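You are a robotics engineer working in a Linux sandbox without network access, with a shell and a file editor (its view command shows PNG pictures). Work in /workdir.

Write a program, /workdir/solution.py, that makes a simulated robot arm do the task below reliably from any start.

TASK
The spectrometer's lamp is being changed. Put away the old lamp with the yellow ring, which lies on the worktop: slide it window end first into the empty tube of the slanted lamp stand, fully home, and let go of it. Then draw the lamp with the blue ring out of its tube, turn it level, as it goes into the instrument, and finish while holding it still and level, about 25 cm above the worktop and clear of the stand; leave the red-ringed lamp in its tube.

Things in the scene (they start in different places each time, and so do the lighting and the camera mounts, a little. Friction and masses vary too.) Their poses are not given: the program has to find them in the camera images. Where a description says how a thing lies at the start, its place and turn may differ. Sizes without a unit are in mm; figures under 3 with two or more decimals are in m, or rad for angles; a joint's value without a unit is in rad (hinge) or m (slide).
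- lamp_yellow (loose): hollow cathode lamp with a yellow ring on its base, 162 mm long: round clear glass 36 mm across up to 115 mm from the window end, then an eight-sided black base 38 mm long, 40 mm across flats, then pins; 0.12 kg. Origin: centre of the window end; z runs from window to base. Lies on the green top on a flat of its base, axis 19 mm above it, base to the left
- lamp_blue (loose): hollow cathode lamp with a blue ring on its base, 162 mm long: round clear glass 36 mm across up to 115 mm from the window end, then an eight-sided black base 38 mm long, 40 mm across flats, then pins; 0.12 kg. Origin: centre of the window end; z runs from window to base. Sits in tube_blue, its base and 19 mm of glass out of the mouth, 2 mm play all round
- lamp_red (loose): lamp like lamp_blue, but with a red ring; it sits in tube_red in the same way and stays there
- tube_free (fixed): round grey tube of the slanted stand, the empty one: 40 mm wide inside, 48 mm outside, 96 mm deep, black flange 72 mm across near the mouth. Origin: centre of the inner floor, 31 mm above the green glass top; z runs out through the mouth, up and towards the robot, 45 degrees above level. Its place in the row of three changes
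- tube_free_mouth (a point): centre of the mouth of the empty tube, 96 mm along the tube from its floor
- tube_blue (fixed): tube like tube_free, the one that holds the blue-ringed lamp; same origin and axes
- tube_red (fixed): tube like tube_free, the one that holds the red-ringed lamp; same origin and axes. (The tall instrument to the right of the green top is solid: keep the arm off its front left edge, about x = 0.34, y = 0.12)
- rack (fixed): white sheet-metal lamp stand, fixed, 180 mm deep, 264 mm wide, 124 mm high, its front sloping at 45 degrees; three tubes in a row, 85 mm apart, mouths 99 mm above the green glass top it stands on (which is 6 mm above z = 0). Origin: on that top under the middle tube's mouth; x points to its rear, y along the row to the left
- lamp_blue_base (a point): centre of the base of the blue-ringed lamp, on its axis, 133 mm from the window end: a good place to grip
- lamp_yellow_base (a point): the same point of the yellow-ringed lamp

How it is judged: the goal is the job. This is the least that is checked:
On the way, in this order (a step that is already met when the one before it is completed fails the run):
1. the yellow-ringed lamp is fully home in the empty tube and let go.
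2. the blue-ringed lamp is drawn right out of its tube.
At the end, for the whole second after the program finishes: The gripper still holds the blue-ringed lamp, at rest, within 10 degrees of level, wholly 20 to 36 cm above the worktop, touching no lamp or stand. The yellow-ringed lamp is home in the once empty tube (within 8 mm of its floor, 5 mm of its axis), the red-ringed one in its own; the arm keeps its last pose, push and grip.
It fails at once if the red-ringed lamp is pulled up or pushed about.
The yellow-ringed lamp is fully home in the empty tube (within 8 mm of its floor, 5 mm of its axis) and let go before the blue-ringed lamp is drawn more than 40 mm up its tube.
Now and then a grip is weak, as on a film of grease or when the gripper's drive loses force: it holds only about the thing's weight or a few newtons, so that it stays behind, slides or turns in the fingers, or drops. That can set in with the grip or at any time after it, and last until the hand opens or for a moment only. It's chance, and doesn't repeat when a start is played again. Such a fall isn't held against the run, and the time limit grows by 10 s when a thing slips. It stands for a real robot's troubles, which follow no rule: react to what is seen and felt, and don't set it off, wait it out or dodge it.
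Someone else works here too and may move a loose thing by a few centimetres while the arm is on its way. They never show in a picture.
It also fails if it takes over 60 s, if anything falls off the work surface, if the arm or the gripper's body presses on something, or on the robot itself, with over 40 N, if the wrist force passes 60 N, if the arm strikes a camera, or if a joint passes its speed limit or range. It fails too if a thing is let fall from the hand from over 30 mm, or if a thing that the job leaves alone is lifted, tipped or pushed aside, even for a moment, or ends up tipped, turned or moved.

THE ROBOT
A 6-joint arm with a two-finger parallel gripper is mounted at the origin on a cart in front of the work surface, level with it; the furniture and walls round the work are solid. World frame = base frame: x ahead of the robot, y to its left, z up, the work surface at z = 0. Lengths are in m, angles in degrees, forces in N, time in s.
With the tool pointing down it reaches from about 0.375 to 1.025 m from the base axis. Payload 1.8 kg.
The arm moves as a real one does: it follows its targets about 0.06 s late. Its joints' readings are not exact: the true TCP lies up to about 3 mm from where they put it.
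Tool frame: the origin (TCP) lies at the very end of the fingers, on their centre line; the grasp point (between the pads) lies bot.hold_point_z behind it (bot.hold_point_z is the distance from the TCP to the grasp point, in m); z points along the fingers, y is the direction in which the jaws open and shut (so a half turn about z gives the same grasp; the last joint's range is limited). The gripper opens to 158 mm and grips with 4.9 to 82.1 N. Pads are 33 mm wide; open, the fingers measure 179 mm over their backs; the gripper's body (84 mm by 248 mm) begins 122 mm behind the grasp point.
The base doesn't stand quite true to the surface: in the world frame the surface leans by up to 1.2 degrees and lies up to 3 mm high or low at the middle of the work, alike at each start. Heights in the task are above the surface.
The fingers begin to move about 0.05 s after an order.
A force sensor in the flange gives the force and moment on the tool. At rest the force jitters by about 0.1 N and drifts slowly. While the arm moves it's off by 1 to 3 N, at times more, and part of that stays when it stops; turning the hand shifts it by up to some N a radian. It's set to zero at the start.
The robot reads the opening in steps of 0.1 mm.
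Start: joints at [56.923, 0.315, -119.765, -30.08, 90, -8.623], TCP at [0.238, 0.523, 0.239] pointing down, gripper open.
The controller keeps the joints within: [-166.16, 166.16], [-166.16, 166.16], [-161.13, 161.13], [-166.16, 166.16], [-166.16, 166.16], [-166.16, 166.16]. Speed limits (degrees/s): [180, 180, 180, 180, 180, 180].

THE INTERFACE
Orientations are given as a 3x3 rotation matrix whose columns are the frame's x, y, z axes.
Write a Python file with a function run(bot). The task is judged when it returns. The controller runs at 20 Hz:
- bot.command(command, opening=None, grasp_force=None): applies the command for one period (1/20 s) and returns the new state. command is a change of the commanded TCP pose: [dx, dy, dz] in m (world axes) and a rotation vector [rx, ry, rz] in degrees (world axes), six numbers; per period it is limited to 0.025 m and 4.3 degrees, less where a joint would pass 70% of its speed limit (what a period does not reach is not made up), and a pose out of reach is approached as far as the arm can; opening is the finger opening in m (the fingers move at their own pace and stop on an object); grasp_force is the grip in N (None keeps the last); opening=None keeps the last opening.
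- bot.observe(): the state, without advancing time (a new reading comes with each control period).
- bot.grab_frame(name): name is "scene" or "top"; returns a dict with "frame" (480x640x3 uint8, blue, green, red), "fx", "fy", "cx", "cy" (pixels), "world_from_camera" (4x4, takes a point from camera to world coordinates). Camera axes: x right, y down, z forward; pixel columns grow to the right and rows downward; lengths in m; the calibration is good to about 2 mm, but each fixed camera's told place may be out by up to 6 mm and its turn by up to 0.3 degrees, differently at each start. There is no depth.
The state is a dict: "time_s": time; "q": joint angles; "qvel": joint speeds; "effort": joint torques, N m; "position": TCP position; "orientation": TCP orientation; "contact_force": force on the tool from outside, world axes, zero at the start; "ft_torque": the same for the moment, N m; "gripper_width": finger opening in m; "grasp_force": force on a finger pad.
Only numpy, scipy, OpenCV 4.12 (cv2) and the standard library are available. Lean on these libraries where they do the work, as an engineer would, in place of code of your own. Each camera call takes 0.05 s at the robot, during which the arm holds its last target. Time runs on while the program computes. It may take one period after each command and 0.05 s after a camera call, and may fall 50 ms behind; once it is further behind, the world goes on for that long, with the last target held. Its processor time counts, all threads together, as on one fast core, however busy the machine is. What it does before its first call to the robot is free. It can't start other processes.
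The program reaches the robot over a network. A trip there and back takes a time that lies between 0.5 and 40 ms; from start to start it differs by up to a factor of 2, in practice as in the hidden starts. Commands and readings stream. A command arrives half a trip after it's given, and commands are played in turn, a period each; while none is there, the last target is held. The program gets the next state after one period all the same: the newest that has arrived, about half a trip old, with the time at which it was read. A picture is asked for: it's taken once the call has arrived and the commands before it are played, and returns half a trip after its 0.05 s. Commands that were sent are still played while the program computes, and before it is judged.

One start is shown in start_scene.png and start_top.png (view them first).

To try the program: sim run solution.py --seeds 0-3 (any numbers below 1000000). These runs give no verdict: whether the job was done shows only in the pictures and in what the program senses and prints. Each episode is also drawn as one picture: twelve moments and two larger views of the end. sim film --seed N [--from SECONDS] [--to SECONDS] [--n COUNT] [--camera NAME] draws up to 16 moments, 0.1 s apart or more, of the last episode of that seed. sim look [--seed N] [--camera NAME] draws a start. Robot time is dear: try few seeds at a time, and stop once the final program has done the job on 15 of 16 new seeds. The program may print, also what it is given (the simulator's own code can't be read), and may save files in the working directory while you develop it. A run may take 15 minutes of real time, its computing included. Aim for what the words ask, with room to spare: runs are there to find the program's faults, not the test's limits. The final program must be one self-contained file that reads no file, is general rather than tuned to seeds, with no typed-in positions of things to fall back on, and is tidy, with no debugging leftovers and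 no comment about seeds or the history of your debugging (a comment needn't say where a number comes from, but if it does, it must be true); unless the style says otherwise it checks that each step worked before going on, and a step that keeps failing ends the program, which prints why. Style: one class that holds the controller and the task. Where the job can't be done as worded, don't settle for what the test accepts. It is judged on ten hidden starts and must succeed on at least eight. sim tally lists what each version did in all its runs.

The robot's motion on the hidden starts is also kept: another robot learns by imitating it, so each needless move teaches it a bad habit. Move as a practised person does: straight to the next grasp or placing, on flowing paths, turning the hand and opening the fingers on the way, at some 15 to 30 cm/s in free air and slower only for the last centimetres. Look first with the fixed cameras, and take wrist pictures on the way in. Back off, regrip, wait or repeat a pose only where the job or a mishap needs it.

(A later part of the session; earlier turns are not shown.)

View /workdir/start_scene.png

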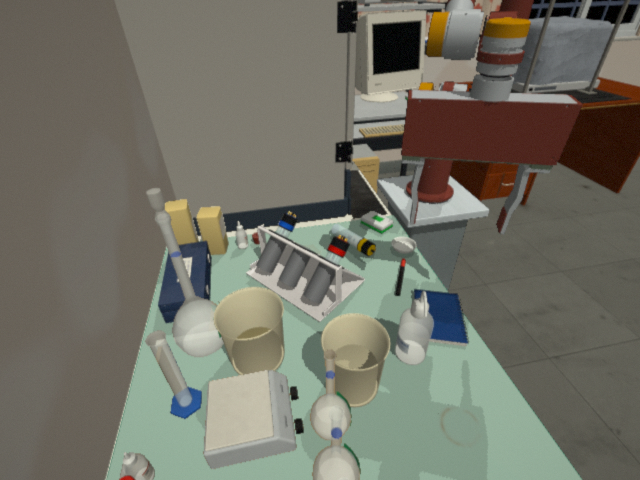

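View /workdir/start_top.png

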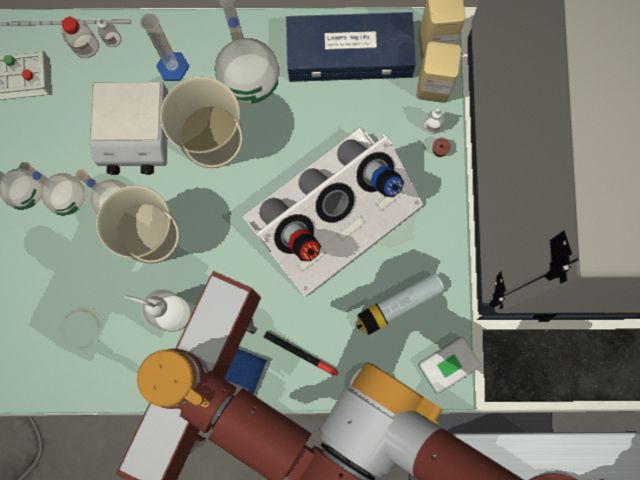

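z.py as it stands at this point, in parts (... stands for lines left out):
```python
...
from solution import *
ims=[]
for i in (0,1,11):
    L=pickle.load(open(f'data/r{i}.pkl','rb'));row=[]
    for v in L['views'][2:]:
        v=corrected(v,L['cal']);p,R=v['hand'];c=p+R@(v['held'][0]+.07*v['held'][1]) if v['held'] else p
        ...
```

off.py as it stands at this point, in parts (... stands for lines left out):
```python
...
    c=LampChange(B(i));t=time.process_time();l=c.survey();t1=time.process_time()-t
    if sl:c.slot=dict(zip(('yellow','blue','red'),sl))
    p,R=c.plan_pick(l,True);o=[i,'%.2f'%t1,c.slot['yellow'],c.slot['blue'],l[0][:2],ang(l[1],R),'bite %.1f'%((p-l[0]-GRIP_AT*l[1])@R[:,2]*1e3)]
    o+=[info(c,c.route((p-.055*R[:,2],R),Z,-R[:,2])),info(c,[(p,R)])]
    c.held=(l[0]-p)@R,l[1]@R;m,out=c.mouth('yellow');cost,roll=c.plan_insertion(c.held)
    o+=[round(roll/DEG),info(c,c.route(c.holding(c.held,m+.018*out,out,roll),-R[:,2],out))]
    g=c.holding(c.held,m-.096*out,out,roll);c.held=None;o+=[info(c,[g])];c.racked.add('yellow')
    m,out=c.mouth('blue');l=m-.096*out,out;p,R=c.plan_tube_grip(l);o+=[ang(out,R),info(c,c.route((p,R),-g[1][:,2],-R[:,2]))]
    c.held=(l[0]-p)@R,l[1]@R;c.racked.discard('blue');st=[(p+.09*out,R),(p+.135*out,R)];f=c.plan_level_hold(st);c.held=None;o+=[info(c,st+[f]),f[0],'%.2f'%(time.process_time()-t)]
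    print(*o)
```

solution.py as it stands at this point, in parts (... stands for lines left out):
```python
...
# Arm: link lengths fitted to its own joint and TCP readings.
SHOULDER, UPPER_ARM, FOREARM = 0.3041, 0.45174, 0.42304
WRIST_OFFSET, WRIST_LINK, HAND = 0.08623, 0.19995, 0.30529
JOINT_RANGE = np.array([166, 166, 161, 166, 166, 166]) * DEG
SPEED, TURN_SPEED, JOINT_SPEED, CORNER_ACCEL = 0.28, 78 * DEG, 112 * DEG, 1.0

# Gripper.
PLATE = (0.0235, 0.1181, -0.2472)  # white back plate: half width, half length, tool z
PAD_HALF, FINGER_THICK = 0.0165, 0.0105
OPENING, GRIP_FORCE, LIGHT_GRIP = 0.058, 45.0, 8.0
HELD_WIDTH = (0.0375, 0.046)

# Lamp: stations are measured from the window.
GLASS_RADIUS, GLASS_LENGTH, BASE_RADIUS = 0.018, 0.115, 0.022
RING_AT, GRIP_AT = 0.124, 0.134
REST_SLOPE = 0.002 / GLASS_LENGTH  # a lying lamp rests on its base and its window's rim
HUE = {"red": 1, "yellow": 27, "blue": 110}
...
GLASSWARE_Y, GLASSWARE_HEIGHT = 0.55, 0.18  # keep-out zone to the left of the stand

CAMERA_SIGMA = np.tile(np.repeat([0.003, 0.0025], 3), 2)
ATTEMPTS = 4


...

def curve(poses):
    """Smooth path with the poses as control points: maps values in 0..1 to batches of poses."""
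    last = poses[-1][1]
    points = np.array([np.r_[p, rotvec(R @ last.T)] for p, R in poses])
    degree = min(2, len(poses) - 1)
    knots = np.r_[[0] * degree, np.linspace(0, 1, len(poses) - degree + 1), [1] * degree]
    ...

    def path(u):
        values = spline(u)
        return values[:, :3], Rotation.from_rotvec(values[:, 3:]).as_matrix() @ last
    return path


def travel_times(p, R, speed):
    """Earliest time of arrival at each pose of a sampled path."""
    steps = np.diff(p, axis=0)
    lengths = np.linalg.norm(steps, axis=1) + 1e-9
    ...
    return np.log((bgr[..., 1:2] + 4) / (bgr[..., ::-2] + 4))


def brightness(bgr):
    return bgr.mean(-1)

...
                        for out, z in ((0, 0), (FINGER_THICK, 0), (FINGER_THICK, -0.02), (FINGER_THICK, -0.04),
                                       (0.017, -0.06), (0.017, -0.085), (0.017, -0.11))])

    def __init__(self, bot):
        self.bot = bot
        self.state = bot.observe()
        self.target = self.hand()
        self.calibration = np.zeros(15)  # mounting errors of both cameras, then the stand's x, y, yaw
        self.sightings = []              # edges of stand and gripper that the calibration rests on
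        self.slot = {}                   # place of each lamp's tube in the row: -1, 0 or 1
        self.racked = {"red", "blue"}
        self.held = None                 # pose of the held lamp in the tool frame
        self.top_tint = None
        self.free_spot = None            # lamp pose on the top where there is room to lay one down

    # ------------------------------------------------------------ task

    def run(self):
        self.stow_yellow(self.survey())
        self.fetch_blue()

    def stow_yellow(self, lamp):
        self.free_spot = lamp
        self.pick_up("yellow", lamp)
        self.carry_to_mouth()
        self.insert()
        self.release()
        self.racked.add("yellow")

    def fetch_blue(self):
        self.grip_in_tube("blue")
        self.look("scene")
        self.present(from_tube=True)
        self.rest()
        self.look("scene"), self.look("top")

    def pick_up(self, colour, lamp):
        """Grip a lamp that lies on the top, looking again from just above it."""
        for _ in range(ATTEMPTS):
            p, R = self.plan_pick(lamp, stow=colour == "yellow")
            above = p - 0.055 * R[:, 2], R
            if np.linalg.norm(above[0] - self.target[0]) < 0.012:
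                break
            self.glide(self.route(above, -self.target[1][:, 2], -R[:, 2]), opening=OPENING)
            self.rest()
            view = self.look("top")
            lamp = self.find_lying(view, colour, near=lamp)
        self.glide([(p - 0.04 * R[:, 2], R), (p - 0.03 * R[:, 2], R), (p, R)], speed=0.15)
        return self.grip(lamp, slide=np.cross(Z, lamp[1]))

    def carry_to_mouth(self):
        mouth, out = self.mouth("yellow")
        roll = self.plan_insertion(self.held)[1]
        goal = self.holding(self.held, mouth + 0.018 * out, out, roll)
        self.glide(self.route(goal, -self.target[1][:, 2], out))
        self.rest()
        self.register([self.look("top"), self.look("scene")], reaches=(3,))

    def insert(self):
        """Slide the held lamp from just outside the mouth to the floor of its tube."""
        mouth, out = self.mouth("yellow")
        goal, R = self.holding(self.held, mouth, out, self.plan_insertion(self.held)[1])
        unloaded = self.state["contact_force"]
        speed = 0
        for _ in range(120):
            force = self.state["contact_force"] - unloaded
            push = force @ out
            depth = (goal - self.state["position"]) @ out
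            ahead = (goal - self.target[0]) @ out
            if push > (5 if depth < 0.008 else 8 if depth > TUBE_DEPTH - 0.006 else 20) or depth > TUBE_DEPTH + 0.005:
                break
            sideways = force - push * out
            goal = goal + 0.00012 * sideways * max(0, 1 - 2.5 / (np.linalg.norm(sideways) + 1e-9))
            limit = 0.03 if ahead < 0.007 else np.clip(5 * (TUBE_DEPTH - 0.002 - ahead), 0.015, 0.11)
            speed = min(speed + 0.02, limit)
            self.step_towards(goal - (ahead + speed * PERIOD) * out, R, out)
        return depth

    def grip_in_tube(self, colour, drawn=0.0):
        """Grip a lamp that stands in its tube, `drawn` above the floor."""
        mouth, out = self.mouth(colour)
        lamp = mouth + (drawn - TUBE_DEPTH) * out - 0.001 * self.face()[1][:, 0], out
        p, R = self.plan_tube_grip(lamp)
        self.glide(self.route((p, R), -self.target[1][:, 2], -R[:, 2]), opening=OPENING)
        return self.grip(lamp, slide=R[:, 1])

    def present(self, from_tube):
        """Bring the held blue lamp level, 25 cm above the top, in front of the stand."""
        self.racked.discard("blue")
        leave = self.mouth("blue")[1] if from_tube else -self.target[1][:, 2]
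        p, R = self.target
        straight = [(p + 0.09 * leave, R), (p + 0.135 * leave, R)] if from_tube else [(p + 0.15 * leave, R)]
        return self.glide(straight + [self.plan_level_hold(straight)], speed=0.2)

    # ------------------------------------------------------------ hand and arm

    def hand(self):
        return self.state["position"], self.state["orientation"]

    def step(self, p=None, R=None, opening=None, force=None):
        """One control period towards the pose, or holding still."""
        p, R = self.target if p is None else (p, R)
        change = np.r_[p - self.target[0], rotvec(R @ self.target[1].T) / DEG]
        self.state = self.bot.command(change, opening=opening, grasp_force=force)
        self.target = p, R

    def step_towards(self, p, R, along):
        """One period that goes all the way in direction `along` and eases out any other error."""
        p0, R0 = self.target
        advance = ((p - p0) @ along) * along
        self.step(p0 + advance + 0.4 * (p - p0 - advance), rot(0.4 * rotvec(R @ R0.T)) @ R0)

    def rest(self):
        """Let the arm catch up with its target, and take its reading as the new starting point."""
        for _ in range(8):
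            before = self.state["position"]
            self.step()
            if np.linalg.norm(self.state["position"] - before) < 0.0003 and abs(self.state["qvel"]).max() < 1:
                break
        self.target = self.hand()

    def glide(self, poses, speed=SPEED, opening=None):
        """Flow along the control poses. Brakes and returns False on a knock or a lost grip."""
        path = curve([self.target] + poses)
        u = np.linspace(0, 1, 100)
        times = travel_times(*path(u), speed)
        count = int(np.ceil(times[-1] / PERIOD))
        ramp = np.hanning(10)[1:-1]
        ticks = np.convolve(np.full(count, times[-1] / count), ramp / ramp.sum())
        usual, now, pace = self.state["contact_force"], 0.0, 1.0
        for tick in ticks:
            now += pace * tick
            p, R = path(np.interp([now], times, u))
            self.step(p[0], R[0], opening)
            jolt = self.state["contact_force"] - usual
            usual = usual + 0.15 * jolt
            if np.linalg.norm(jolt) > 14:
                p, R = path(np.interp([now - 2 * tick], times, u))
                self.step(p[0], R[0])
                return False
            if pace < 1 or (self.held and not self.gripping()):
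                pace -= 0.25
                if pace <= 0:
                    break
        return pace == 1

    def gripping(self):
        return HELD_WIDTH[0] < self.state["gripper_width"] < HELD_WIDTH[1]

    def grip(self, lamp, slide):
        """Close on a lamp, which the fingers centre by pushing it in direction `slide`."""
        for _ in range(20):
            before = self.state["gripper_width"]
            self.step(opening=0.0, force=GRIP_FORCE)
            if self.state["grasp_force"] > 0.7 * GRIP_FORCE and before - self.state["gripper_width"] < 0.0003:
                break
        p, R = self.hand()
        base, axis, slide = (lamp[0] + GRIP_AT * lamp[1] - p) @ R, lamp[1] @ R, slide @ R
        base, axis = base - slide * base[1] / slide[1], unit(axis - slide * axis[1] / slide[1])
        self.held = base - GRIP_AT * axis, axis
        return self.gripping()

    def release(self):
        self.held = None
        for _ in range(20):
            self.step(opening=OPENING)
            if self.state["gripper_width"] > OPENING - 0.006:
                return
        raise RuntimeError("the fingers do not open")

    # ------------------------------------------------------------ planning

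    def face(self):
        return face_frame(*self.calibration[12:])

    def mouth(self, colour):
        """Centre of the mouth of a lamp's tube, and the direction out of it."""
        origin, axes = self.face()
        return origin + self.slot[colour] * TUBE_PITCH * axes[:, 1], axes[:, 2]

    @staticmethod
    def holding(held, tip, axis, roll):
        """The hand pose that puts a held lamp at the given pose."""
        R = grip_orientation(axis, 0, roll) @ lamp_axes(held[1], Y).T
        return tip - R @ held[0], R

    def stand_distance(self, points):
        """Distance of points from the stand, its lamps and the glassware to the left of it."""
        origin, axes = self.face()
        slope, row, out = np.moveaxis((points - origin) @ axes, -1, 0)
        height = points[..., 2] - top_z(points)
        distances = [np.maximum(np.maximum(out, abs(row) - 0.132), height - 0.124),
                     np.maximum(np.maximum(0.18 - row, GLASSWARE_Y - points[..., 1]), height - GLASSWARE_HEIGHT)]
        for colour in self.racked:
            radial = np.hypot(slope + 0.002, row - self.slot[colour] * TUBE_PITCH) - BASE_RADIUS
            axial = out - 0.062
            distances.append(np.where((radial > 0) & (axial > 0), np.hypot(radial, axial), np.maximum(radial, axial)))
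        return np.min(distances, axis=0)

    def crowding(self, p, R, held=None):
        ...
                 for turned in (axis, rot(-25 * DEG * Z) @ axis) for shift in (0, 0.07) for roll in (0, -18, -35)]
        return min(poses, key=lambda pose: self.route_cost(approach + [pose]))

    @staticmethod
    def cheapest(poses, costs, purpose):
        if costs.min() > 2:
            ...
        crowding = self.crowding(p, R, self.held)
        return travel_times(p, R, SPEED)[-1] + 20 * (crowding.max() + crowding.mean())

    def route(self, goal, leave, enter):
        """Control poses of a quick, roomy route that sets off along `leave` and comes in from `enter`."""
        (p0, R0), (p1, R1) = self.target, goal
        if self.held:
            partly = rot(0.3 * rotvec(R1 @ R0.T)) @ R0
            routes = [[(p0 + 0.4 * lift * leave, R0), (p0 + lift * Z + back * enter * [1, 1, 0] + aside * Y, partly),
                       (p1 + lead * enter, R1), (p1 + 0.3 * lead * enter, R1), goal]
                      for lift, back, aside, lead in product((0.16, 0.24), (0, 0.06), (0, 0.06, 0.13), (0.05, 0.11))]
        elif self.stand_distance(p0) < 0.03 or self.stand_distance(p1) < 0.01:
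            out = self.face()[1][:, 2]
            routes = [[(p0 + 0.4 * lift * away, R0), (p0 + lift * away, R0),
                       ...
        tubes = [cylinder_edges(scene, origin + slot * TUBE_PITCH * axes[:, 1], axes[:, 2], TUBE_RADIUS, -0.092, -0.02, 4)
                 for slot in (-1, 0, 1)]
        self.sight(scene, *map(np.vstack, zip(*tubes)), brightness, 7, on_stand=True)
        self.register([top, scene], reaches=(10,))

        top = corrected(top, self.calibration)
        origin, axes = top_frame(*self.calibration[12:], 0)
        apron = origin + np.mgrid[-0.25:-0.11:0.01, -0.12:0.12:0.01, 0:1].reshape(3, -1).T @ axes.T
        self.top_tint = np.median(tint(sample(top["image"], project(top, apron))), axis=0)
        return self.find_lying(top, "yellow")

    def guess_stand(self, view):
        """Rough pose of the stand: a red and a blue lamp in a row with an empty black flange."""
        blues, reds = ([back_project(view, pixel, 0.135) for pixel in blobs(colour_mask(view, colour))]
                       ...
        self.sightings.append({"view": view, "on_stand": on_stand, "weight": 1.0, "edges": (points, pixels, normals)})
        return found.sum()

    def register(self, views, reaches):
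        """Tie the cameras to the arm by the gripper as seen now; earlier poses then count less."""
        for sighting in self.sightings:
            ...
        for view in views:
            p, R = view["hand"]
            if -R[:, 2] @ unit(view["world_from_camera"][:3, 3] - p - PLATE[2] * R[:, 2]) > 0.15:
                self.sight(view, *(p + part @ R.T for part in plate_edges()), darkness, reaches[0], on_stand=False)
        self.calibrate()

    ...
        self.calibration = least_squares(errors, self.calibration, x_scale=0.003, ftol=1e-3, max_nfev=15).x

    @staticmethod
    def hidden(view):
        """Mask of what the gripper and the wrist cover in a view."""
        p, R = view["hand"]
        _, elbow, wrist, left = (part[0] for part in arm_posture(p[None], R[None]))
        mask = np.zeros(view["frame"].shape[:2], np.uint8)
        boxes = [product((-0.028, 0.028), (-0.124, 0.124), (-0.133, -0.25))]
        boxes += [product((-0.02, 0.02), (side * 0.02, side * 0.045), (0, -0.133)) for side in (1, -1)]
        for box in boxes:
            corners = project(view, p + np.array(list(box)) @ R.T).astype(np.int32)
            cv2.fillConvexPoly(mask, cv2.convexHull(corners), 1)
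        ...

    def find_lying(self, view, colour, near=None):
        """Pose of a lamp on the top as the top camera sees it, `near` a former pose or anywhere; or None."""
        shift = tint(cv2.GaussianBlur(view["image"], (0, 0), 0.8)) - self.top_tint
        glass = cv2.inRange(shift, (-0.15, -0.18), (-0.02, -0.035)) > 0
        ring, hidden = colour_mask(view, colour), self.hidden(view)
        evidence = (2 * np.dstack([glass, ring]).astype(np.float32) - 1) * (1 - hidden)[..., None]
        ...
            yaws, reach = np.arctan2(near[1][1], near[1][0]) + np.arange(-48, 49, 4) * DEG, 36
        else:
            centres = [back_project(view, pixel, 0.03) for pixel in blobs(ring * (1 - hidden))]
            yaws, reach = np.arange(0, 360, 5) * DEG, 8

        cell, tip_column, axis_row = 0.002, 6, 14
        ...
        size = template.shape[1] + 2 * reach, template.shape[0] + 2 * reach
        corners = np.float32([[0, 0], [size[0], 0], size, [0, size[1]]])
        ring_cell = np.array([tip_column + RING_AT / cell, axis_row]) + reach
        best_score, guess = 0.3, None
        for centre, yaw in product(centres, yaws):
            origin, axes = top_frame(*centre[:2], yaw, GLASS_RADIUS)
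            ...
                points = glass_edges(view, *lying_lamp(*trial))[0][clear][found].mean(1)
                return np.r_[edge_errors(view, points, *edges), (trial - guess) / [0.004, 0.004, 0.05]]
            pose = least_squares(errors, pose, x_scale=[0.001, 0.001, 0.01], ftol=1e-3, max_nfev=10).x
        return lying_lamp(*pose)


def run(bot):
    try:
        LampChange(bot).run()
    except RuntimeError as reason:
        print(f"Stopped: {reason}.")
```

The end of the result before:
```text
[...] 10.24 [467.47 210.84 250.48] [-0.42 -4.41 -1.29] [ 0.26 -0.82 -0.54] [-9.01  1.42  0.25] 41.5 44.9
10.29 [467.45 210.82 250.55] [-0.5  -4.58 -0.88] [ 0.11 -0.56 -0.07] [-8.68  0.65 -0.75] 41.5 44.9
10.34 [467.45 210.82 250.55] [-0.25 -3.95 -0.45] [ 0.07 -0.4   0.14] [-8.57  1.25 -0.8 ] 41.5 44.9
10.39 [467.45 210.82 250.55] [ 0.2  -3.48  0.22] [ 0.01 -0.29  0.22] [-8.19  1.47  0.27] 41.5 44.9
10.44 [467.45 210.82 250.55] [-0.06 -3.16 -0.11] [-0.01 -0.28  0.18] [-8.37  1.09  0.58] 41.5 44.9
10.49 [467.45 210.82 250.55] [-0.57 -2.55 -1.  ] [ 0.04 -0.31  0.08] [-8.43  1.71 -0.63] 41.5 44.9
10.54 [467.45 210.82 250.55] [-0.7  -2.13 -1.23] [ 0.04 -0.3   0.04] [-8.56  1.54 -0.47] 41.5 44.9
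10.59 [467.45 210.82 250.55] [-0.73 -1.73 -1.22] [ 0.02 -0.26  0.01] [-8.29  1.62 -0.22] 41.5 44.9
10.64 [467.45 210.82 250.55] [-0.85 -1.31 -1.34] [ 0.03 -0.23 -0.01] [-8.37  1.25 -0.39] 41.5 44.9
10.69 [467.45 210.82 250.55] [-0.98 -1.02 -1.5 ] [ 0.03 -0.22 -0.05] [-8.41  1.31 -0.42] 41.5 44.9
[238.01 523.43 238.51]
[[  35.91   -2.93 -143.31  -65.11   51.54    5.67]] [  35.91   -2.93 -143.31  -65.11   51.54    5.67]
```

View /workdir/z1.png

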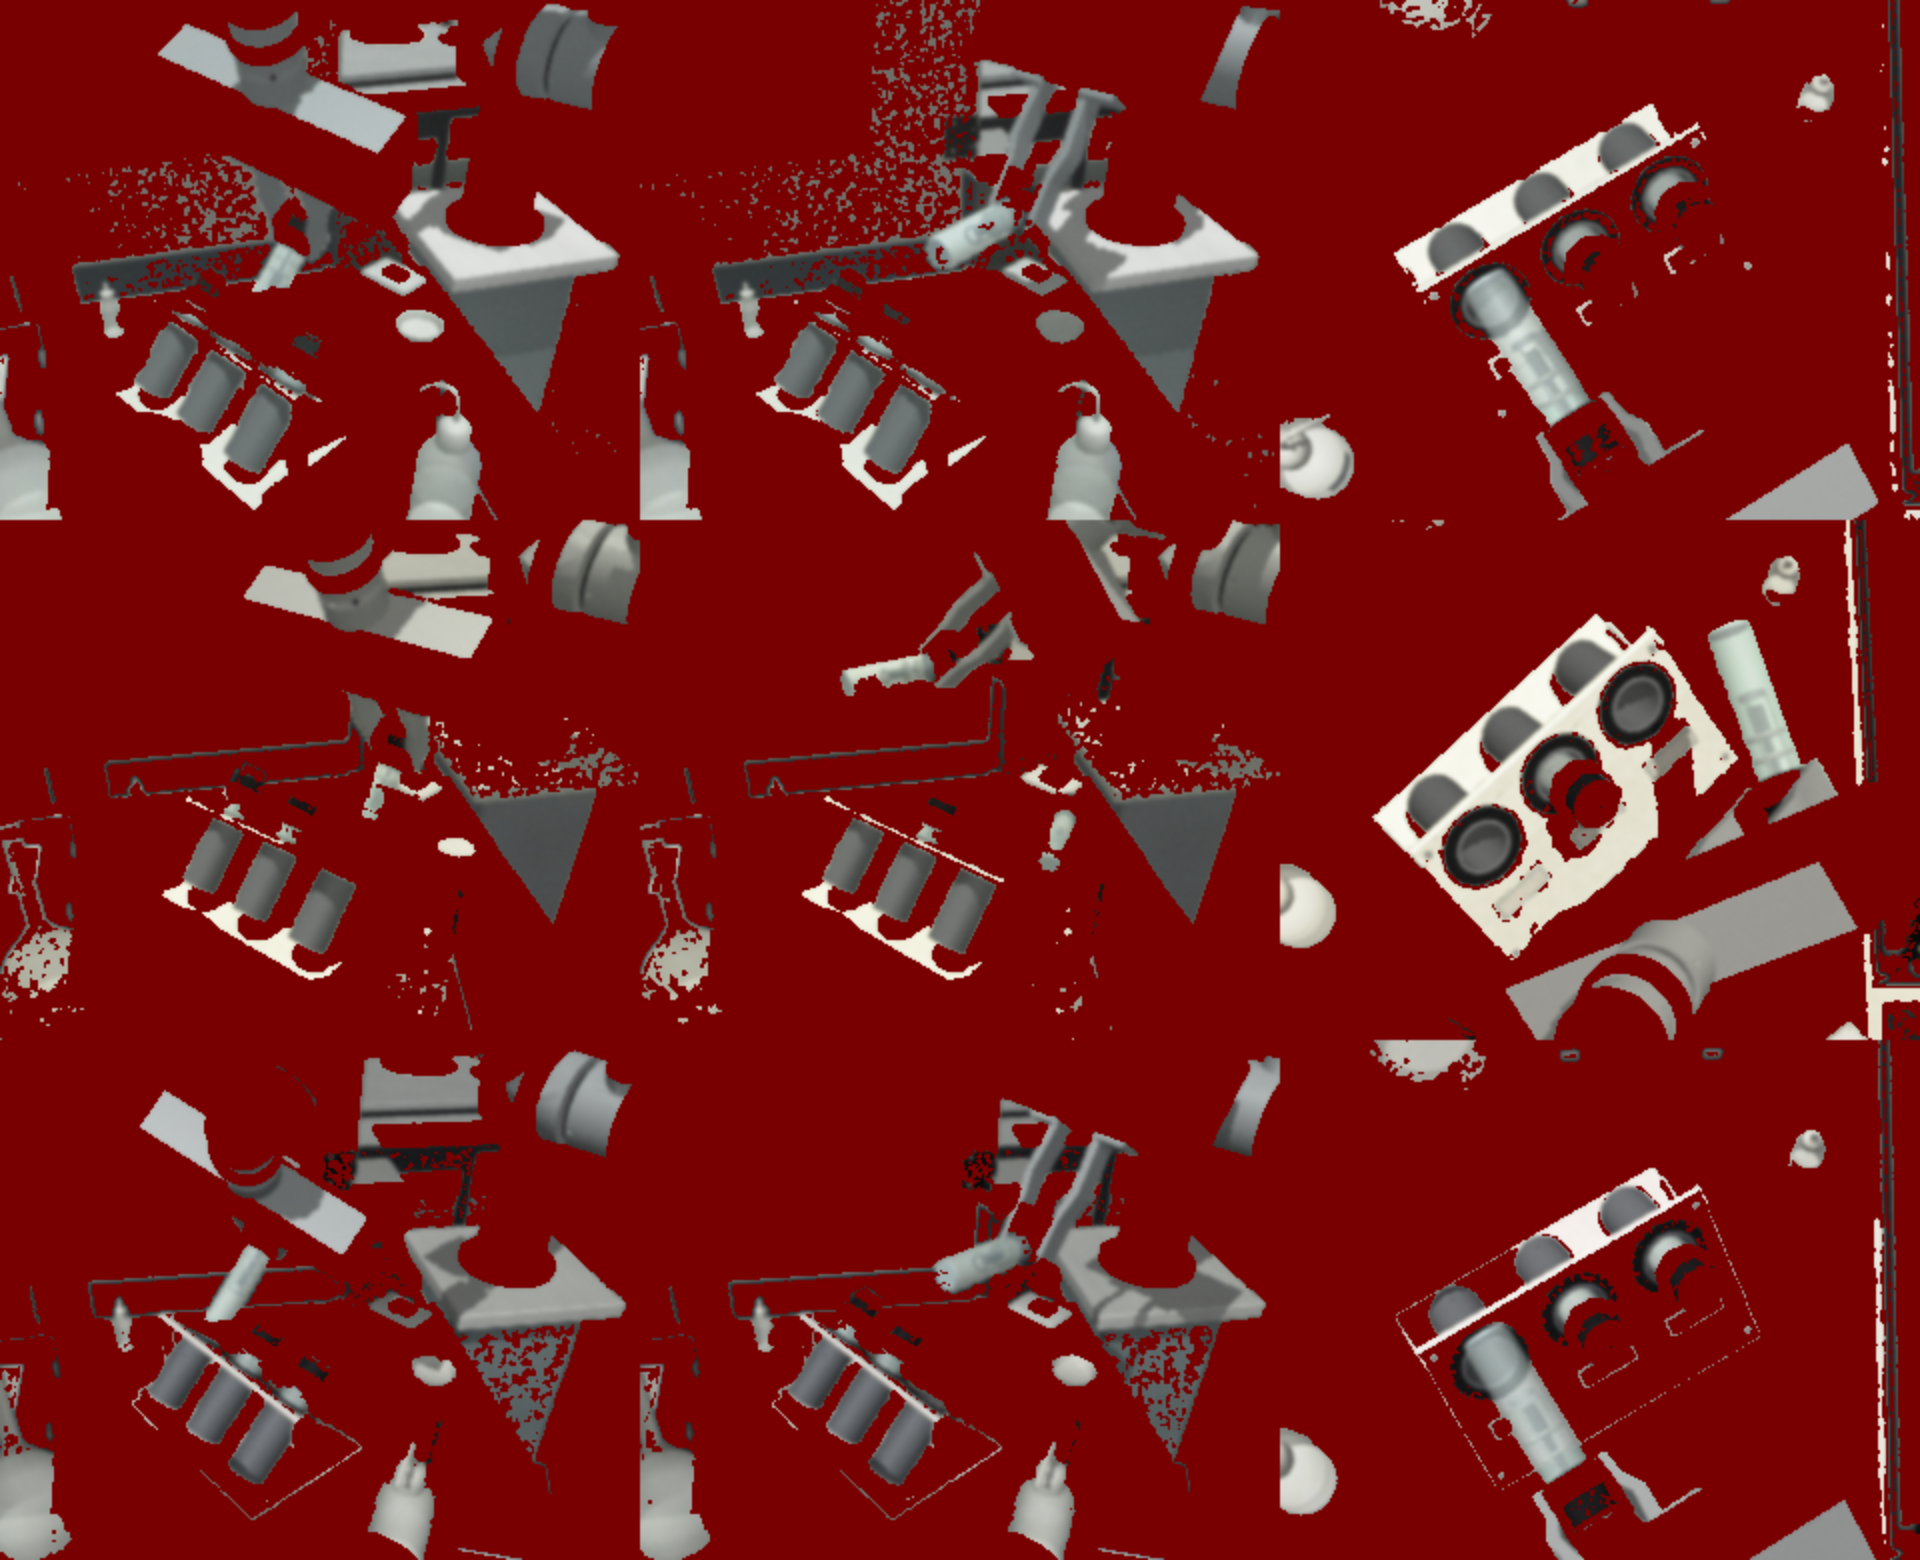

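```bash
cd /workdir; cat > p.py <<'E'
s=open('solution.py').read()
def between(a,b,new):
    global s
    i=s.index(a);j=s.index(b,i);s=s[:i]+new+s[j:]
def rep(a,b):
    global s
    assert s.count(a)==1,(s.count(a),a);s=s.replace(a,b)
def save():open('solution.py','w').write(s)
E
python3 - <<'E'
exec(open('p.py').read())
rep('''JOINT_RANGE =''','''START_POSITION, START_YAW = np.array([0.2380, 0.5234, 0.2385]), 65.546 * DEG  # from the start joints
JOINT_RANGE =''')
rep("PAD_HALF, FINGER_THICK = 0.0165, 0.0105","PAD_HALF, FINGER_THICK, SENSOR_BEHIND = 0.0165, 0.0105, 0.28")
rep("RING_AT, GRIP_AT = 0.124, 0.134","RING_FROM, RING_AT, GRIP_AT = 0.117, 0.124, 0.134")
rep('''    last = poses[-1][1]
    points = np.array([np.r_[p, rotvec(R @ last.T)] for p, R in poses])''','''    # Turns are counted from the middle of the last joint's range, so none goes through its stop.
    middle = grip_orientation(unit(poses[-1][0] * [-1, -1, 0]), 0, 0)
    points = np.array([np.r_[p, rotvec(R @ middle.T)] for p, R in poses])''')
rep(".as_matrix() @ last",".as_matrix() @ middle")
rep('''def travel_times(p, R, speed):
    """Earliest time of arrival at each pose of a sampled path."""''','''def travel_times(p, R, speed):
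    """Earliest time of arrival at each pose of a sampled path, slowing for the last centimetres."""''')
rep('''    swerve =''','''    speed = np.minimum(speed, 0.03 + 5 * (lengths.sum() - np.cumsum(lengths)))
    swerve =''')
between("    def __init__(self, bot):","    # ------------------------------------------------------------ hand and arm",'''    def __init__(self, bot):
        self.bot = bot
        self.state = bot.observe()
        self.target = START_POSITION, grip_orientation(-rot(START_YAW * Z)[:, 0], 0, 0)
        self.calibration = np.zeros(15)  # mounting errors of both cameras, then the stand's x, y, yaw
        self.sightings = []              # edges of stand and gripper that the calibration rests on
        self.backdrop = {}               # each camera's first picture, as tints
        self.top_tint = {}               # the green top's tint in each camera
        self.slot = {}                   # place of each lamp's tube in the row: -1, 0 or 1
        self.racked = {"red", "blue"}
        self.held = None                 # pose of the held lamp in the tool frame
        self.free_spot = None            # lamp pose on the top where there is room to lay one down

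    # ------------------------------------------------------------ task

    def run(self):
        self.free_spot = self.survey()
        self.stow_yellow(self.free_spot)
        self.fetch_blue(self.racked_lamp("blue", 0))

    def stow_yellow(self, lamp):
        for _ in range(ATTEMPTS):
            if "yellow" in self.racked:
                seated = self.grip_in_tube(lamp) and self.insert()
            else:
                seated = self.pick_up("yellow", lamp) and self.carry_to_mouth() and self.insert()
            if seated:
                felt = self.held_lamp()
                self.release()
                self.racked.add("yellow")
                lamp = self.find_racked(self.look("scene"), "yellow") or felt
            else:
                lamp = self.recover("yellow")
            if self.depth("yellow", lamp) > TUBE_DEPTH - HOME_TOLERANCE:
                return
        raise RuntimeError("the yellow lamp could not be put home in its tube")

    def fetch_blue(self, lamp):
        for _ in range(ATTEMPTS):
            gripped = self.grip_in_tube(lamp) if "blue" in self.racked else self.pick_up("blue", lamp)
            if gripped and self.present():
                return
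            lamp = self.recover("blue")
        raise RuntimeError("the blue lamp could not be held level")

    def pick_up(self, colour, lamp):
        """Grip a lamp that lies on the top, looking from just above it whether it has been moved."""
        p, R = self.plan_pick(lamp, stow=colour == "yellow")
        for _ in range(ATTEMPTS):
            arrived = self.glide(self.route((p - 0.055 * R[:, 2], R), -R[:, 2]), opening=OPENING)
            seen = arrived and self.find_lying(self.look("top"), colour, near=lamp)
            if not seen:
                return False
            base, seen_base = (tip + GRIP_AT * axis for tip, axis in (lamp, seen))
            turn = np.cross(lamp[1], seen[1])
            if np.linalg.norm(seen_base - base) < 0.006 and np.linalg.norm(turn) < 4 * DEG:
                p, R = p + seen_base - base, rot(turn) @ R
                return self.glide([(p - 0.04 * R[:, 2], R), (p, R)], speed=0.15) and self.grip(seen, np.cross(Z, seen[1]))
            lamp = seen
            p, R = self.plan_pick(lamp, stow=colour == "yellow")
        return False

    def carry_to_mouth(self):
        """Bring the yellow lamp's window before the empty tube and see how it sits in the hand."""
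        for _ in range(ATTEMPTS):
            mouth, out = self.mouth("yellow")
            goal = self.holding(self.held, mouth + 0.016 * out, out, self.plan_insertion(self.held)[1])
            arrived = self.glide(self.route(goal, out))
            self.rest()
            if not self.gripping():
                return False
            views = [self.look("top"), self.look("scene")]
            self.register(views, reach=3)
            before, self.held = self.held, self.find_held(views, "yellow")
            if before[1] @ self.held[1] < np.cos(12 * DEG) or np.linalg.norm(before[0] - self.held[0]) > 0.025:
                return False
            if arrived:
                return True
        return False

    def insert(self):
        """Slide the held yellow lamp home; when it meets the rim, aim away from where it touched."""
        mouth, out = self.mouth("yellow")
        R = rot(np.cross(self.target[1] @ self.held[1], out)) @ self.target[1]
        at_mouth = mouth - R @ self.held[0]
        for _ in range(2 * ATTEMPTS):
            depth, touch = self.push_in(at_mouth, R, out)
            if depth > TUBE_DEPTH - HOME_TOLERANCE:
                return self.gripping()
            if touch is None or depth > 0.012:
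                return False
            at_mouth = at_mouth - 0.002 * unit(touch)
            for _ in range(6):
                self.step_towards(at_mouth + (0.004 - depth) * out, R, out)
        return False

    def push_in(self, at_mouth, R, out):
        """Advance down the tube, yielding sideways, until something resists.

        Returns the depth reached and where on the window it touched (None if it did not).
        """
        unloaded = resting = self.wrench()
        speed = 0
        while True:
            depth = (at_mouth - self.state["position"]) @ out
            ahead = (at_mouth - self.target[0]) @ out
            force, moment = self.wrench() - resting
            push = force @ out
            if push > (12 if 0.012 < depth < TUBE_DEPTH - HOME_TOLERANCE else 3.5):
                break
            if ahead > TUBE_DEPTH + 0.006 or not self.gripping():
                return depth, None
            resting = resting + 0.15 * (self.wrench() - resting)
            sideways = np.cross(out, np.cross((self.wrench() - unloaded)[0], out))
            at_mouth = at_mouth + 0.00012 * sideways * max(0, 1 - 2.5 / (np.linalg.norm(sideways) + 1e-9))
            limit = 0.025 if ahead < 0.006 else np.clip(6 * (TUBE_DEPTH - 0.002 - ahead), 0.012, 0.12)
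            speed = min(speed + 0.02, limit)
            self.step_towards(at_mouth - (ahead + speed * PERIOD) * out, R, out)
        self.step(self.target[0] + (ahead - depth) * out, self.target[1])
        force, moment = max((force, moment), self.wrench() - resting, key=lambda wrench: wrench[0] @ out)
        lever = R @ (self.held[0] + SENSOR_BEHIND * Z)
        return depth, np.cross(out, moment - np.cross(lever, force)) / (force @ out)

    def grip_in_tube(self, lamp):
        p, R = self.plan_tube_grip(lamp)
        return self.glide(self.route((p, R), -R[:, 2]), speed=0.22, opening=OPENING) and self.grip(lamp, R[:, 1])

    def present(self):
        """Bring the held blue lamp level, 25 cm above the top, and see that it is."""
        self.racked.discard("blue")
        for _ in range(ATTEMPTS):
            p, R = self.target
            depth, out = self.depth("blue", self.held_lamp()), self.mouth("blue")[1]
            if depth > 0:
                approach = [(p + depth * out, R), (p + (depth + 0.045) * out, R)]
            else:
                approach = [(p - 0.6 * max(0, HOLD_HEIGHT - p[2]) * R[:, 2], R)]
            arrived = self.glide(approach + [self.plan_level_hold(approach)], speed=0.2)
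            self.rest()
            views = [self.look("top"), self.look("scene")]
            if not self.gripping():
                return False
            if self.depth("blue", self.held_lamp()) > 0:
                continue
            before, self.held = self.held, self.find_held(views, "blue")
            if before[1] @ self.held[1] < np.cos(30 * DEG):
                return False
            self.step()
            if arrived and self.gripping() and abs(self.held_lamp()[1][2]) < np.sin(4.5 * DEG):
                return True
        return False

    def recover(self, colour):
        """After a mishap: get the lamp safely out of the hand and return its pose."""
        print(f"The {colour} lamp is not where it should be; taking it again.")
        if self.held and self.state["gripper_width"] > 1.8 * GLASS_RADIUS and self.depth(colour, self.held_lamp()) < 0.045:
            self.lay_down(colour)
        self.release()
        lamp = None
        for attempt in range(2 * ATTEMPTS):
            top, before = self.look("top"), lamp
            lamp = (self.find_lying(top, colour) or self.find_lying(top, colour, near=self.free_spot)
                    or self.find_racked(self.look("scene"), colour))
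            if lamp and before and np.linalg.norm(lamp[0] - before[0]) < 0.004:
                self.racked = self.racked | {colour} if self.depth(colour, lamp) > 0 else self.racked - {colour}
                return lamp
            if not lamp and attempt == 1:
                self.glide(self.route((START_POSITION, grip_orientation(self.free_spot[1], 20 * DEG, 0)), Z))
            for _ in range(4):
                self.step()
        raise RuntimeError(f"the {colour} lamp is lost from sight")

    def lay_down(self, colour):
        """Stand a lamp that has turned in the fingers on its window and lower it flat in a light grip."""
        tip, axis = self.free_spot
        p, R = self.plan_pick(self.free_spot, stow=False)
        depth = self.depth(colour, self.held_lamp())
        if depth > -0.03:
            self.glide([(self.target[0] + (depth + 0.04) * self.mouth(colour)[1], self.target[1])], watch_grip=False)
        above = tip + 0.1 * axis + 0.17 * Z
        self.glide([(np.r_[above[:2], HOLD_HEIGHT], self.target[1]), (above + 0.06 * Z, R), (above, R)], watch_grip=False)
        self.rest()
        if self.state["gripper_width"] < 1.8 * GLASS_RADIUS:
            return
        self.held = self.find_held([self.look("top"), self.look("scene")], colour)
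        hanging = R @ self.held[1]
        length = -(self.held[0] + self.bot.hold_point_z * Z) @ self.held[1]
        pitch = np.clip(np.arctan2(hanging[2], hanging @ axis), 10 * DEG, 85 * DEG)
        arc = [(p + length * ((np.cos(a) - 1) * axis + np.sin(a) * Z) + GLASS_RADIUS * (np.cos(a) - 1) * Z, R)
               for a in np.linspace(pitch, 0, 6)]
        self.glide([(arc[0][0] + 0.004 * Z, R)], speed=0.15, watch_grip=False)
        self.step(force=LIGHT_GRIP)
        self.glide(arc[1:], speed=0.12, watch_grip=False)

''')
rep("ATTEMPTS = 4","HOME_TOLERANCE, HOLD_HEIGHT, ATTEMPTS = 0.006, 0.255, 4")
rep('''    def step(self, p=None''','''    def held_lamp(self):
        p, R = self.hand()
        return p + R @ self.held[0], R @ self.held[1]

    def wrench(self):
        return np.array([self.state["contact_force"], self.state["ft_torque"]])

    def step(self, p=None''')
between("    def rest(self):","        path = curve",'''    def rest(self):
        """Let the arm come to rest; if it has fallen short of its target, go on from where it is."""
        for _ in range(6):
            before = self.state["position"]
            self.step()
            if np.linalg.norm(self.state["position"] - before) < 0.0004 and abs(self.state["qvel"]).max() < 1.5:
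                break
        p, R = self.hand()
        if np.linalg.norm(p - self.target[0]) > 0.007 or np.linalg.norm(rotvec(R @ self.target[1].T)) > 2 * DEG:
            self.target = p, R

    def glide(self, poses, speed=SPEED, opening=None, watch_grip=True):
        """Flow along the control poses. Brakes and returns False on a knock or a failing grip."""
''')
rep("np.hanning(10)","np.hanning(12)")
rep("(self.held and not self.gripping())","(watch_grip and self.held and not self.gripping())")
rep('''< HELD_WIDTH[1]
''','''< HELD_WIDTH[1] and self.state["grasp_force"] > GRIP_FORCE / 3
''')
rep('''        for _ in range(20):
            before = self.state["gripper_width"]''','''        for _ in range(12):
            before = self.state["gripper_width"]''')
rep('''        self.held = base - GRIP_AT * axis, axis
        return self.gripping()''','''        self.held = (base - GRIP_AT * axis, axis) if self.gripping() else None
        return self.gripping()''')
rep('''    @staticmethod
    def holding(''','''    def racked_lamp(self, colour, drawn):
        """Pose of a lamp `drawn` up from the floor of its tube, its base sagging within the play."""
        mouth, out = self.mouth(colour)
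        slope = self.face()[1][:, 0]
        return mouth + (drawn - TUBE_DEPTH) * out, unit(out - 0.02 * slope)

    def depth(self, colour, lamp):
        """How far a lamp's window is inside its tube; far below zero if it is off the tube's line."""
        mouth, out = self.mouth(colour)
        return (mouth - lamp[0]) @ out if np.linalg.norm(np.cross(mouth - lamp[0], out)) < 0.03 else -np.inf

    @staticmethod
    def holding(''')
rep('''    def route(self, goal, leave, enter):
        """Control poses of a quick, roomy route that sets off along `leave` and comes in from `enter`."""
        (p0, R0), (p1, R1) = self.target, goal
''','''    def route(self, goal, enter):
        """Control poses of a quick, roomy route that comes in to the goal from direction `enter`."""
        (p0, R0), (p1, R1) = self.target, goal
        leave = -R0[:, 2]
''')
between("            partly = rot(0.3","        elif self.stand_distance",'''            turn = rotvec(R1 @ R0.T)
            routes = [[(p0 + 0.25 * (height - p0[2]) * leave, R0),
                       (np.r_[(p0 + back * enter + aside * Y)[:2], height], rot(0.25 * turn) @ R0),
                       (p1 + lead * enter, R1), (p1 + 0.3 * lead * enter, R1), goal]
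                      for height, back, aside, lead in product((0.18, 0.26), (0, 0.07), (0, 0.06, 0.14), (0.05, 0.11))]
''')
rep("self.register([top, scene], reaches=(10,))","self.register([top, scene], reach=10)")
rep("def register(self, views, reaches)","def register(self, views, reach)");rep("reaches[0]","reach")
between("        top = corrected(top, self.calibration)","    def guess_stand",'''        top, scene = corrected(top, self.calibration), corrected(scene, self.calibration)
        origin, axes = top_frame(*self.calibration[12:], 0)
        apron = origin + np.mgrid[-0.25:-0.11:0.01, -0.12:0.12:0.01, 0:1].reshape(3, -1).T @ axes.T
        for view in (top, scene):
            self.backdrop[view["name"]] = tints(view)
            self.top_tint[view["name"]] = np.median(sample(self.backdrop[view["name"]], project(view, apron)), axis=0)
        lamp = self.find_lying(top, "yellow")
        if not lamp:
            raise RuntimeError("the yellow lamp is not in sight")
        return lamp

''')
rep('''def brightness(''','''def tints(view):
    return tint(cv2.GaussianBlur(view["image"], (0, 0), 0.8))


def brightness(''')
rep('''tint(cv2.GaussianBlur(view["image"], (0, 0), 0.8)) - self.top_tint
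''','''tints(view) - self.top_tint["top"]
''')
rep('''            yaws, reach = np.arange(0, 360''','''            centres = [centre for centre in centres if self.stand_distance(centre) > -0.005]
            yaws, reach = np.arange(0, 360''')
rep("best_score, guess = 0.3, None","best_score, guess = 0.36, None")
rep('''        return lying_lamp(*pose)
''','''        return lying_lamp(*pose)

    def find_racked(self, view, colour):
        """Pose of a lamp in its tube, from where along the tube its ring begins; or None."""
        mouth, out = self.mouth(colour)
        side = unit(np.cross(out, view["world_from_camera"][:3, 3] - mouth))
        arc = np.linspace(-1, 1, 11)[:, None]
        girdle = BASE_RADIUS * (np.sin(arc) * side + np.cos(arc) * np.cross(side, out))
        stations = np.arange(0.01, 0.1, 0.001)
        pixels = project(view, mouth + stations[:, None, None] * out + girdle)
        coloured = sample(colour_mask(view, colour).astype(np.float32), pixels).mean(1)
        if coloured.max() < 0.3:
            return None
        return self.racked_lamp(colour, stations[np.argmax(coloured > coloured.max() / 2)] + TUBE_DEPTH - RING_FROM)

    def find_held(self, views, colour):
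        """Pose of the held lamp in the tool frame: it may have turned or slid between the pads."""
        views = [corrected(view, self.calibration) for view in views]
        for view in views:
            view["tints"], view["hidden"] = tints(view), self.hidden(view, fingers=False)
        base, axis = self.held[0] + GRIP_AT * self.held[1], self.held[1]

        def moved(change):
            turned = rot([0, change[3], change[4]]) @ axis
            return base + change[:3] - GRIP_AT * turned, turned

        def outline(view, change):
            (p, R), (tip, turned) = view["hand"], moved(change)
            return glass_edges(view, p + R @ tip, R @ turned)

        guess = self.guess_slip(views, colour)
        sigma = [0.004, 0.0005, 0.004, 0.06, 0.003] if guess.any() else [0.0012, 0.0006, 0.0012, 0.01, 0.003]
        change = guess
        for slack in (3, 1.2):
            sightings = []
            for view in views:
                pieces, outside = outline(view, change)
                inner, outer = (project(view, pieces + share * (outside - pieces[:, 2])[:, None]) for share in (-0.5, 0.5))
                clear = ~sample(view["hidden"], project(view, pieces)).any(1)
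                green = (abs(sample(view["tints"], outer) - self.top_tint[view["name"]]) < 0.04).all((1, 2))
                dark = (brightness(sample(view["image"], outer)) < 0.8 * brightness(sample(view["image"], inner))).all(1)
                for chosen, feature in ((clear & green, greenness), (clear & dark & ~green, darkness)):
                    if chosen.any():
                        found, *edges = find_edges(view, pieces[chosen], outside[chosen], feature, 0, slack, threshold=3)
                        sightings.append((view, np.flatnonzero(chosen)[found], edges))

            def errors(trial):
                return np.concatenate([(trial - guess) / sigma] + [
                    edge_errors(view, outline(view, trial)[0][which].mean(1), *edges) for view, which, edges in sightings])
            change = least_squares(errors, change, x_scale=sigma, ftol=1e-2, max_nfev=8).x
        return moved(change)

    def guess_slip(self, views, colour):
        """The shift and turn in the fingers that best explain the pictures; zero unless clearly better."""
        base, axis = self.held[0] + GRIP_AT * self.held[1], self.held[1]
        slides = np.arange(-0.021, 0.022, 0.007)
        changes = np.array([np.zeros(5)] + list(product(slides, [0], slides[1:-1], np.arange(-120, 41, 4) * DEG, [0])))
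        axes = Rotation.from_rotvec(changes[:, 3:4] * Y).apply(axis)
        tips = base + changes[:, :3] - GRIP_AT * axes
        score = np.zeros(len(changes))
        for view in views:
            p, R = view["hand"]
            visible = np.float32(1 - view["hidden"])
            glass = cv2.inRange(view["tints"] - self.top_tint[view["name"]], (-0.14, -0.2), (0.01, -0.012)) > 0
            glass &= (abs(view["tints"] - self.backdrop[view["name"]]) @ np.float32([1, 1]) > 0.03) & (view["frame"][..., 1] > 110)
            side = unit(np.cross(axes, tips - (view["world_from_camera"][:3, 3] - p) @ R))

            def share(mask, stations, offsets):
                along, across = np.array(list(product(stations, offsets))).T[..., None]
                points = tips[:, None] + along * axes[:, None] + across * side[:, None]
                return sample((np.float32(mask) - 0.5) * visible, project(view, p + points @ R.T)).mean(1)
            stations = np.linspace(0.005, 0.1, 8)
            score += share(glass, stations, (-0.013, 0, 0.013)) - 0.5 * share(glass, stations, (-0.025, 0.025))
            score += 0.4 * share(colour_mask(view, colour), [RING_AT], np.linspace(-0.018, 0.018, 5))
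        score[0] += 0.2
        return changes[score.argmax()]
''')
rep("def hidden(view):","def hidden(view, fingers=True):")
rep("for side in (1, -1)]\n        for box","for side in (1, -1) if fingers]\n        for box")
save()
E
sed -i 's/depth_in_tube lay_down search check_held/find_racked lay_down recover guess_slip/' harness.txt; sed -i 's/,Z,-R\[:,2\]))/,-R[:,2]))/; s/,-R\[:,2\],out))/,out))/; s/,-g\[1\]\[:,2\],/,/' off.py
OMP_NUM_THREADS=1 python3 off.py | grep '{'
cat > ov.py <<'E'
import pickle,sys,time
from solution import *
np.set_printoptions(precision=1,suppress=True,linewidth=200)
class B:
    hold_point_z=.0115
    def __init__(s,L):s.L=L
    def observe(s):h=s.L['views'][0]['hand'];return dict(position=h[0],orientation=h[1])
    def grab_frame(s,n):v=s.L['views'][n=='scene'];return {**v,'world_from_camera':v['told_pose']}
ims=[]
for i in sys.argv[1:]:
    L=pickle.load(open(f'data/r{i}.pkl','rb'));V=L['views'];c=LampChange(B(L));c.survey();c.calibration=L['cal']
    tb=min([e[1] for e in L['ev'] if e[0]=='present']+[99])
    for v in V:v['image']=v['frame'].astype(np.float32)
    for a,b in zip(V,V[1:]):
      if a['held'] and b['held'] and a['name']!=b['name'] and b['t']-a['t']<.2:
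        c.held=a['held'];col='yellow' if a['t']<tb else 'blue';t=time.process_time();h=c.find_held([a,b],col);p,R=a['hand']
        print(i,col,'%.1f'%a['t'],'tip',R@(h[0]-c.held[0])@c.face()[1]*1e3,'turn',np.cross(c.held[1],h[1])/DEG,'pitch %.1f'%(np.arcsin((R@h[1])[2])/DEG),'cpu %.2f'%(time.process_time()-t))
        for v in (a,b):
            if v['name']=='top' and col=='yellow':continue
            v=corrected(v,L['cal']);p,R=v['hand'];k=3.4 if v['name']=='scene' else 2
            o=project(v,p+R@(h[0]+.07*h[1]))-160/k;g=np.arange(320)/k;im=sample(v['frame'],np.stack(np.meshgrid(g,g),-1)+o)
            for u in project(v,glass_edges(v,p+R@h[0],R@h[1])[0].mean(1)):cv2.circle(im,tuple(((u-o)*k).round().astype(int)),1,(255,0,255),-1)
            cv2.putText(im,i,(5,20),0,.7,(0,255,255),2);ims.append(im)
ims+=[ims[0]*0]*(-len(ims)%6)
cv2.imwrite('z1.png',np.vstack([np.hstack(ims[k:k+6]) for k in range(0,len(ims),6)]))
E
OMP_NUM_THREADS=1 python3 ov.py 0 1 11
```

View /workdir/z1.png

```text
3 0.13 -1 0 [0.42  0.153] [0. 4.] bite 11.5 [2.1s 0.00] [0.5s 0.00] -15 [2.5s 0.30]{1:15@23} [0.7s 0.00] [15. -0.] [1.1s 0.00] [1.1s 0.00] [0.385 0.304 0.248] 0.31
2 0.13 -1 1 [0.47  0.217] [0. 8.] bite 10.8 [1.6s 0.00] [0.5s 0.00] -30 [2.3s 0.14]{0:21@77} [0.7s 0.15]{0:23@0}{4:13@99} [15.  0.] [1.3s 0.15]{4:13@0} [1.1s 0.00] [0.385 0.309 0.248] 0.31
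2 0.13 0 -1 [0.47  0.217] [20. -0.] bite 11.4 [1.6s 0.00] [0.5s 0.00] -22 [1.9s 0.00] [0.7s 0.00] [  8. -30.] [1.1s 0.07] [1.2s 0.17]{0:20@48} [0.446 0.225 0.248] 0.31
0 yellow 6.4 tip [-0.6  0.   0. ] turn [ 0.  -0.2 -0. ] pitch 45.3 cpu 0.04
0 blue 12.3 tip [-0.5  0.3  2.1] turn [ 0.   0.1 -0. ] pitch 0.0 cpu 0.05
1 yellow 6.0 tip [-1.9  0.6 -0.9] turn [ 0.  -0.5 -0.1] pitch 45.3 cpu 0.04
1 blue 10.8 tip [ 0.8 -0.7  1.2] turn [-0.1 -0.1  0.2] pitch 0.2 cpu 0.04
11 yellow 6.6 tip [-1.8  0.2  0.9] turn [ 0.  -0.3 -0.1] pitch 45.3 cpu 0.04
11 blue 12.9 tip [ 3.9 -0.6  8.3] turn [-0.   2.3  0.1] pitch -2.2 cpu 0.04
```

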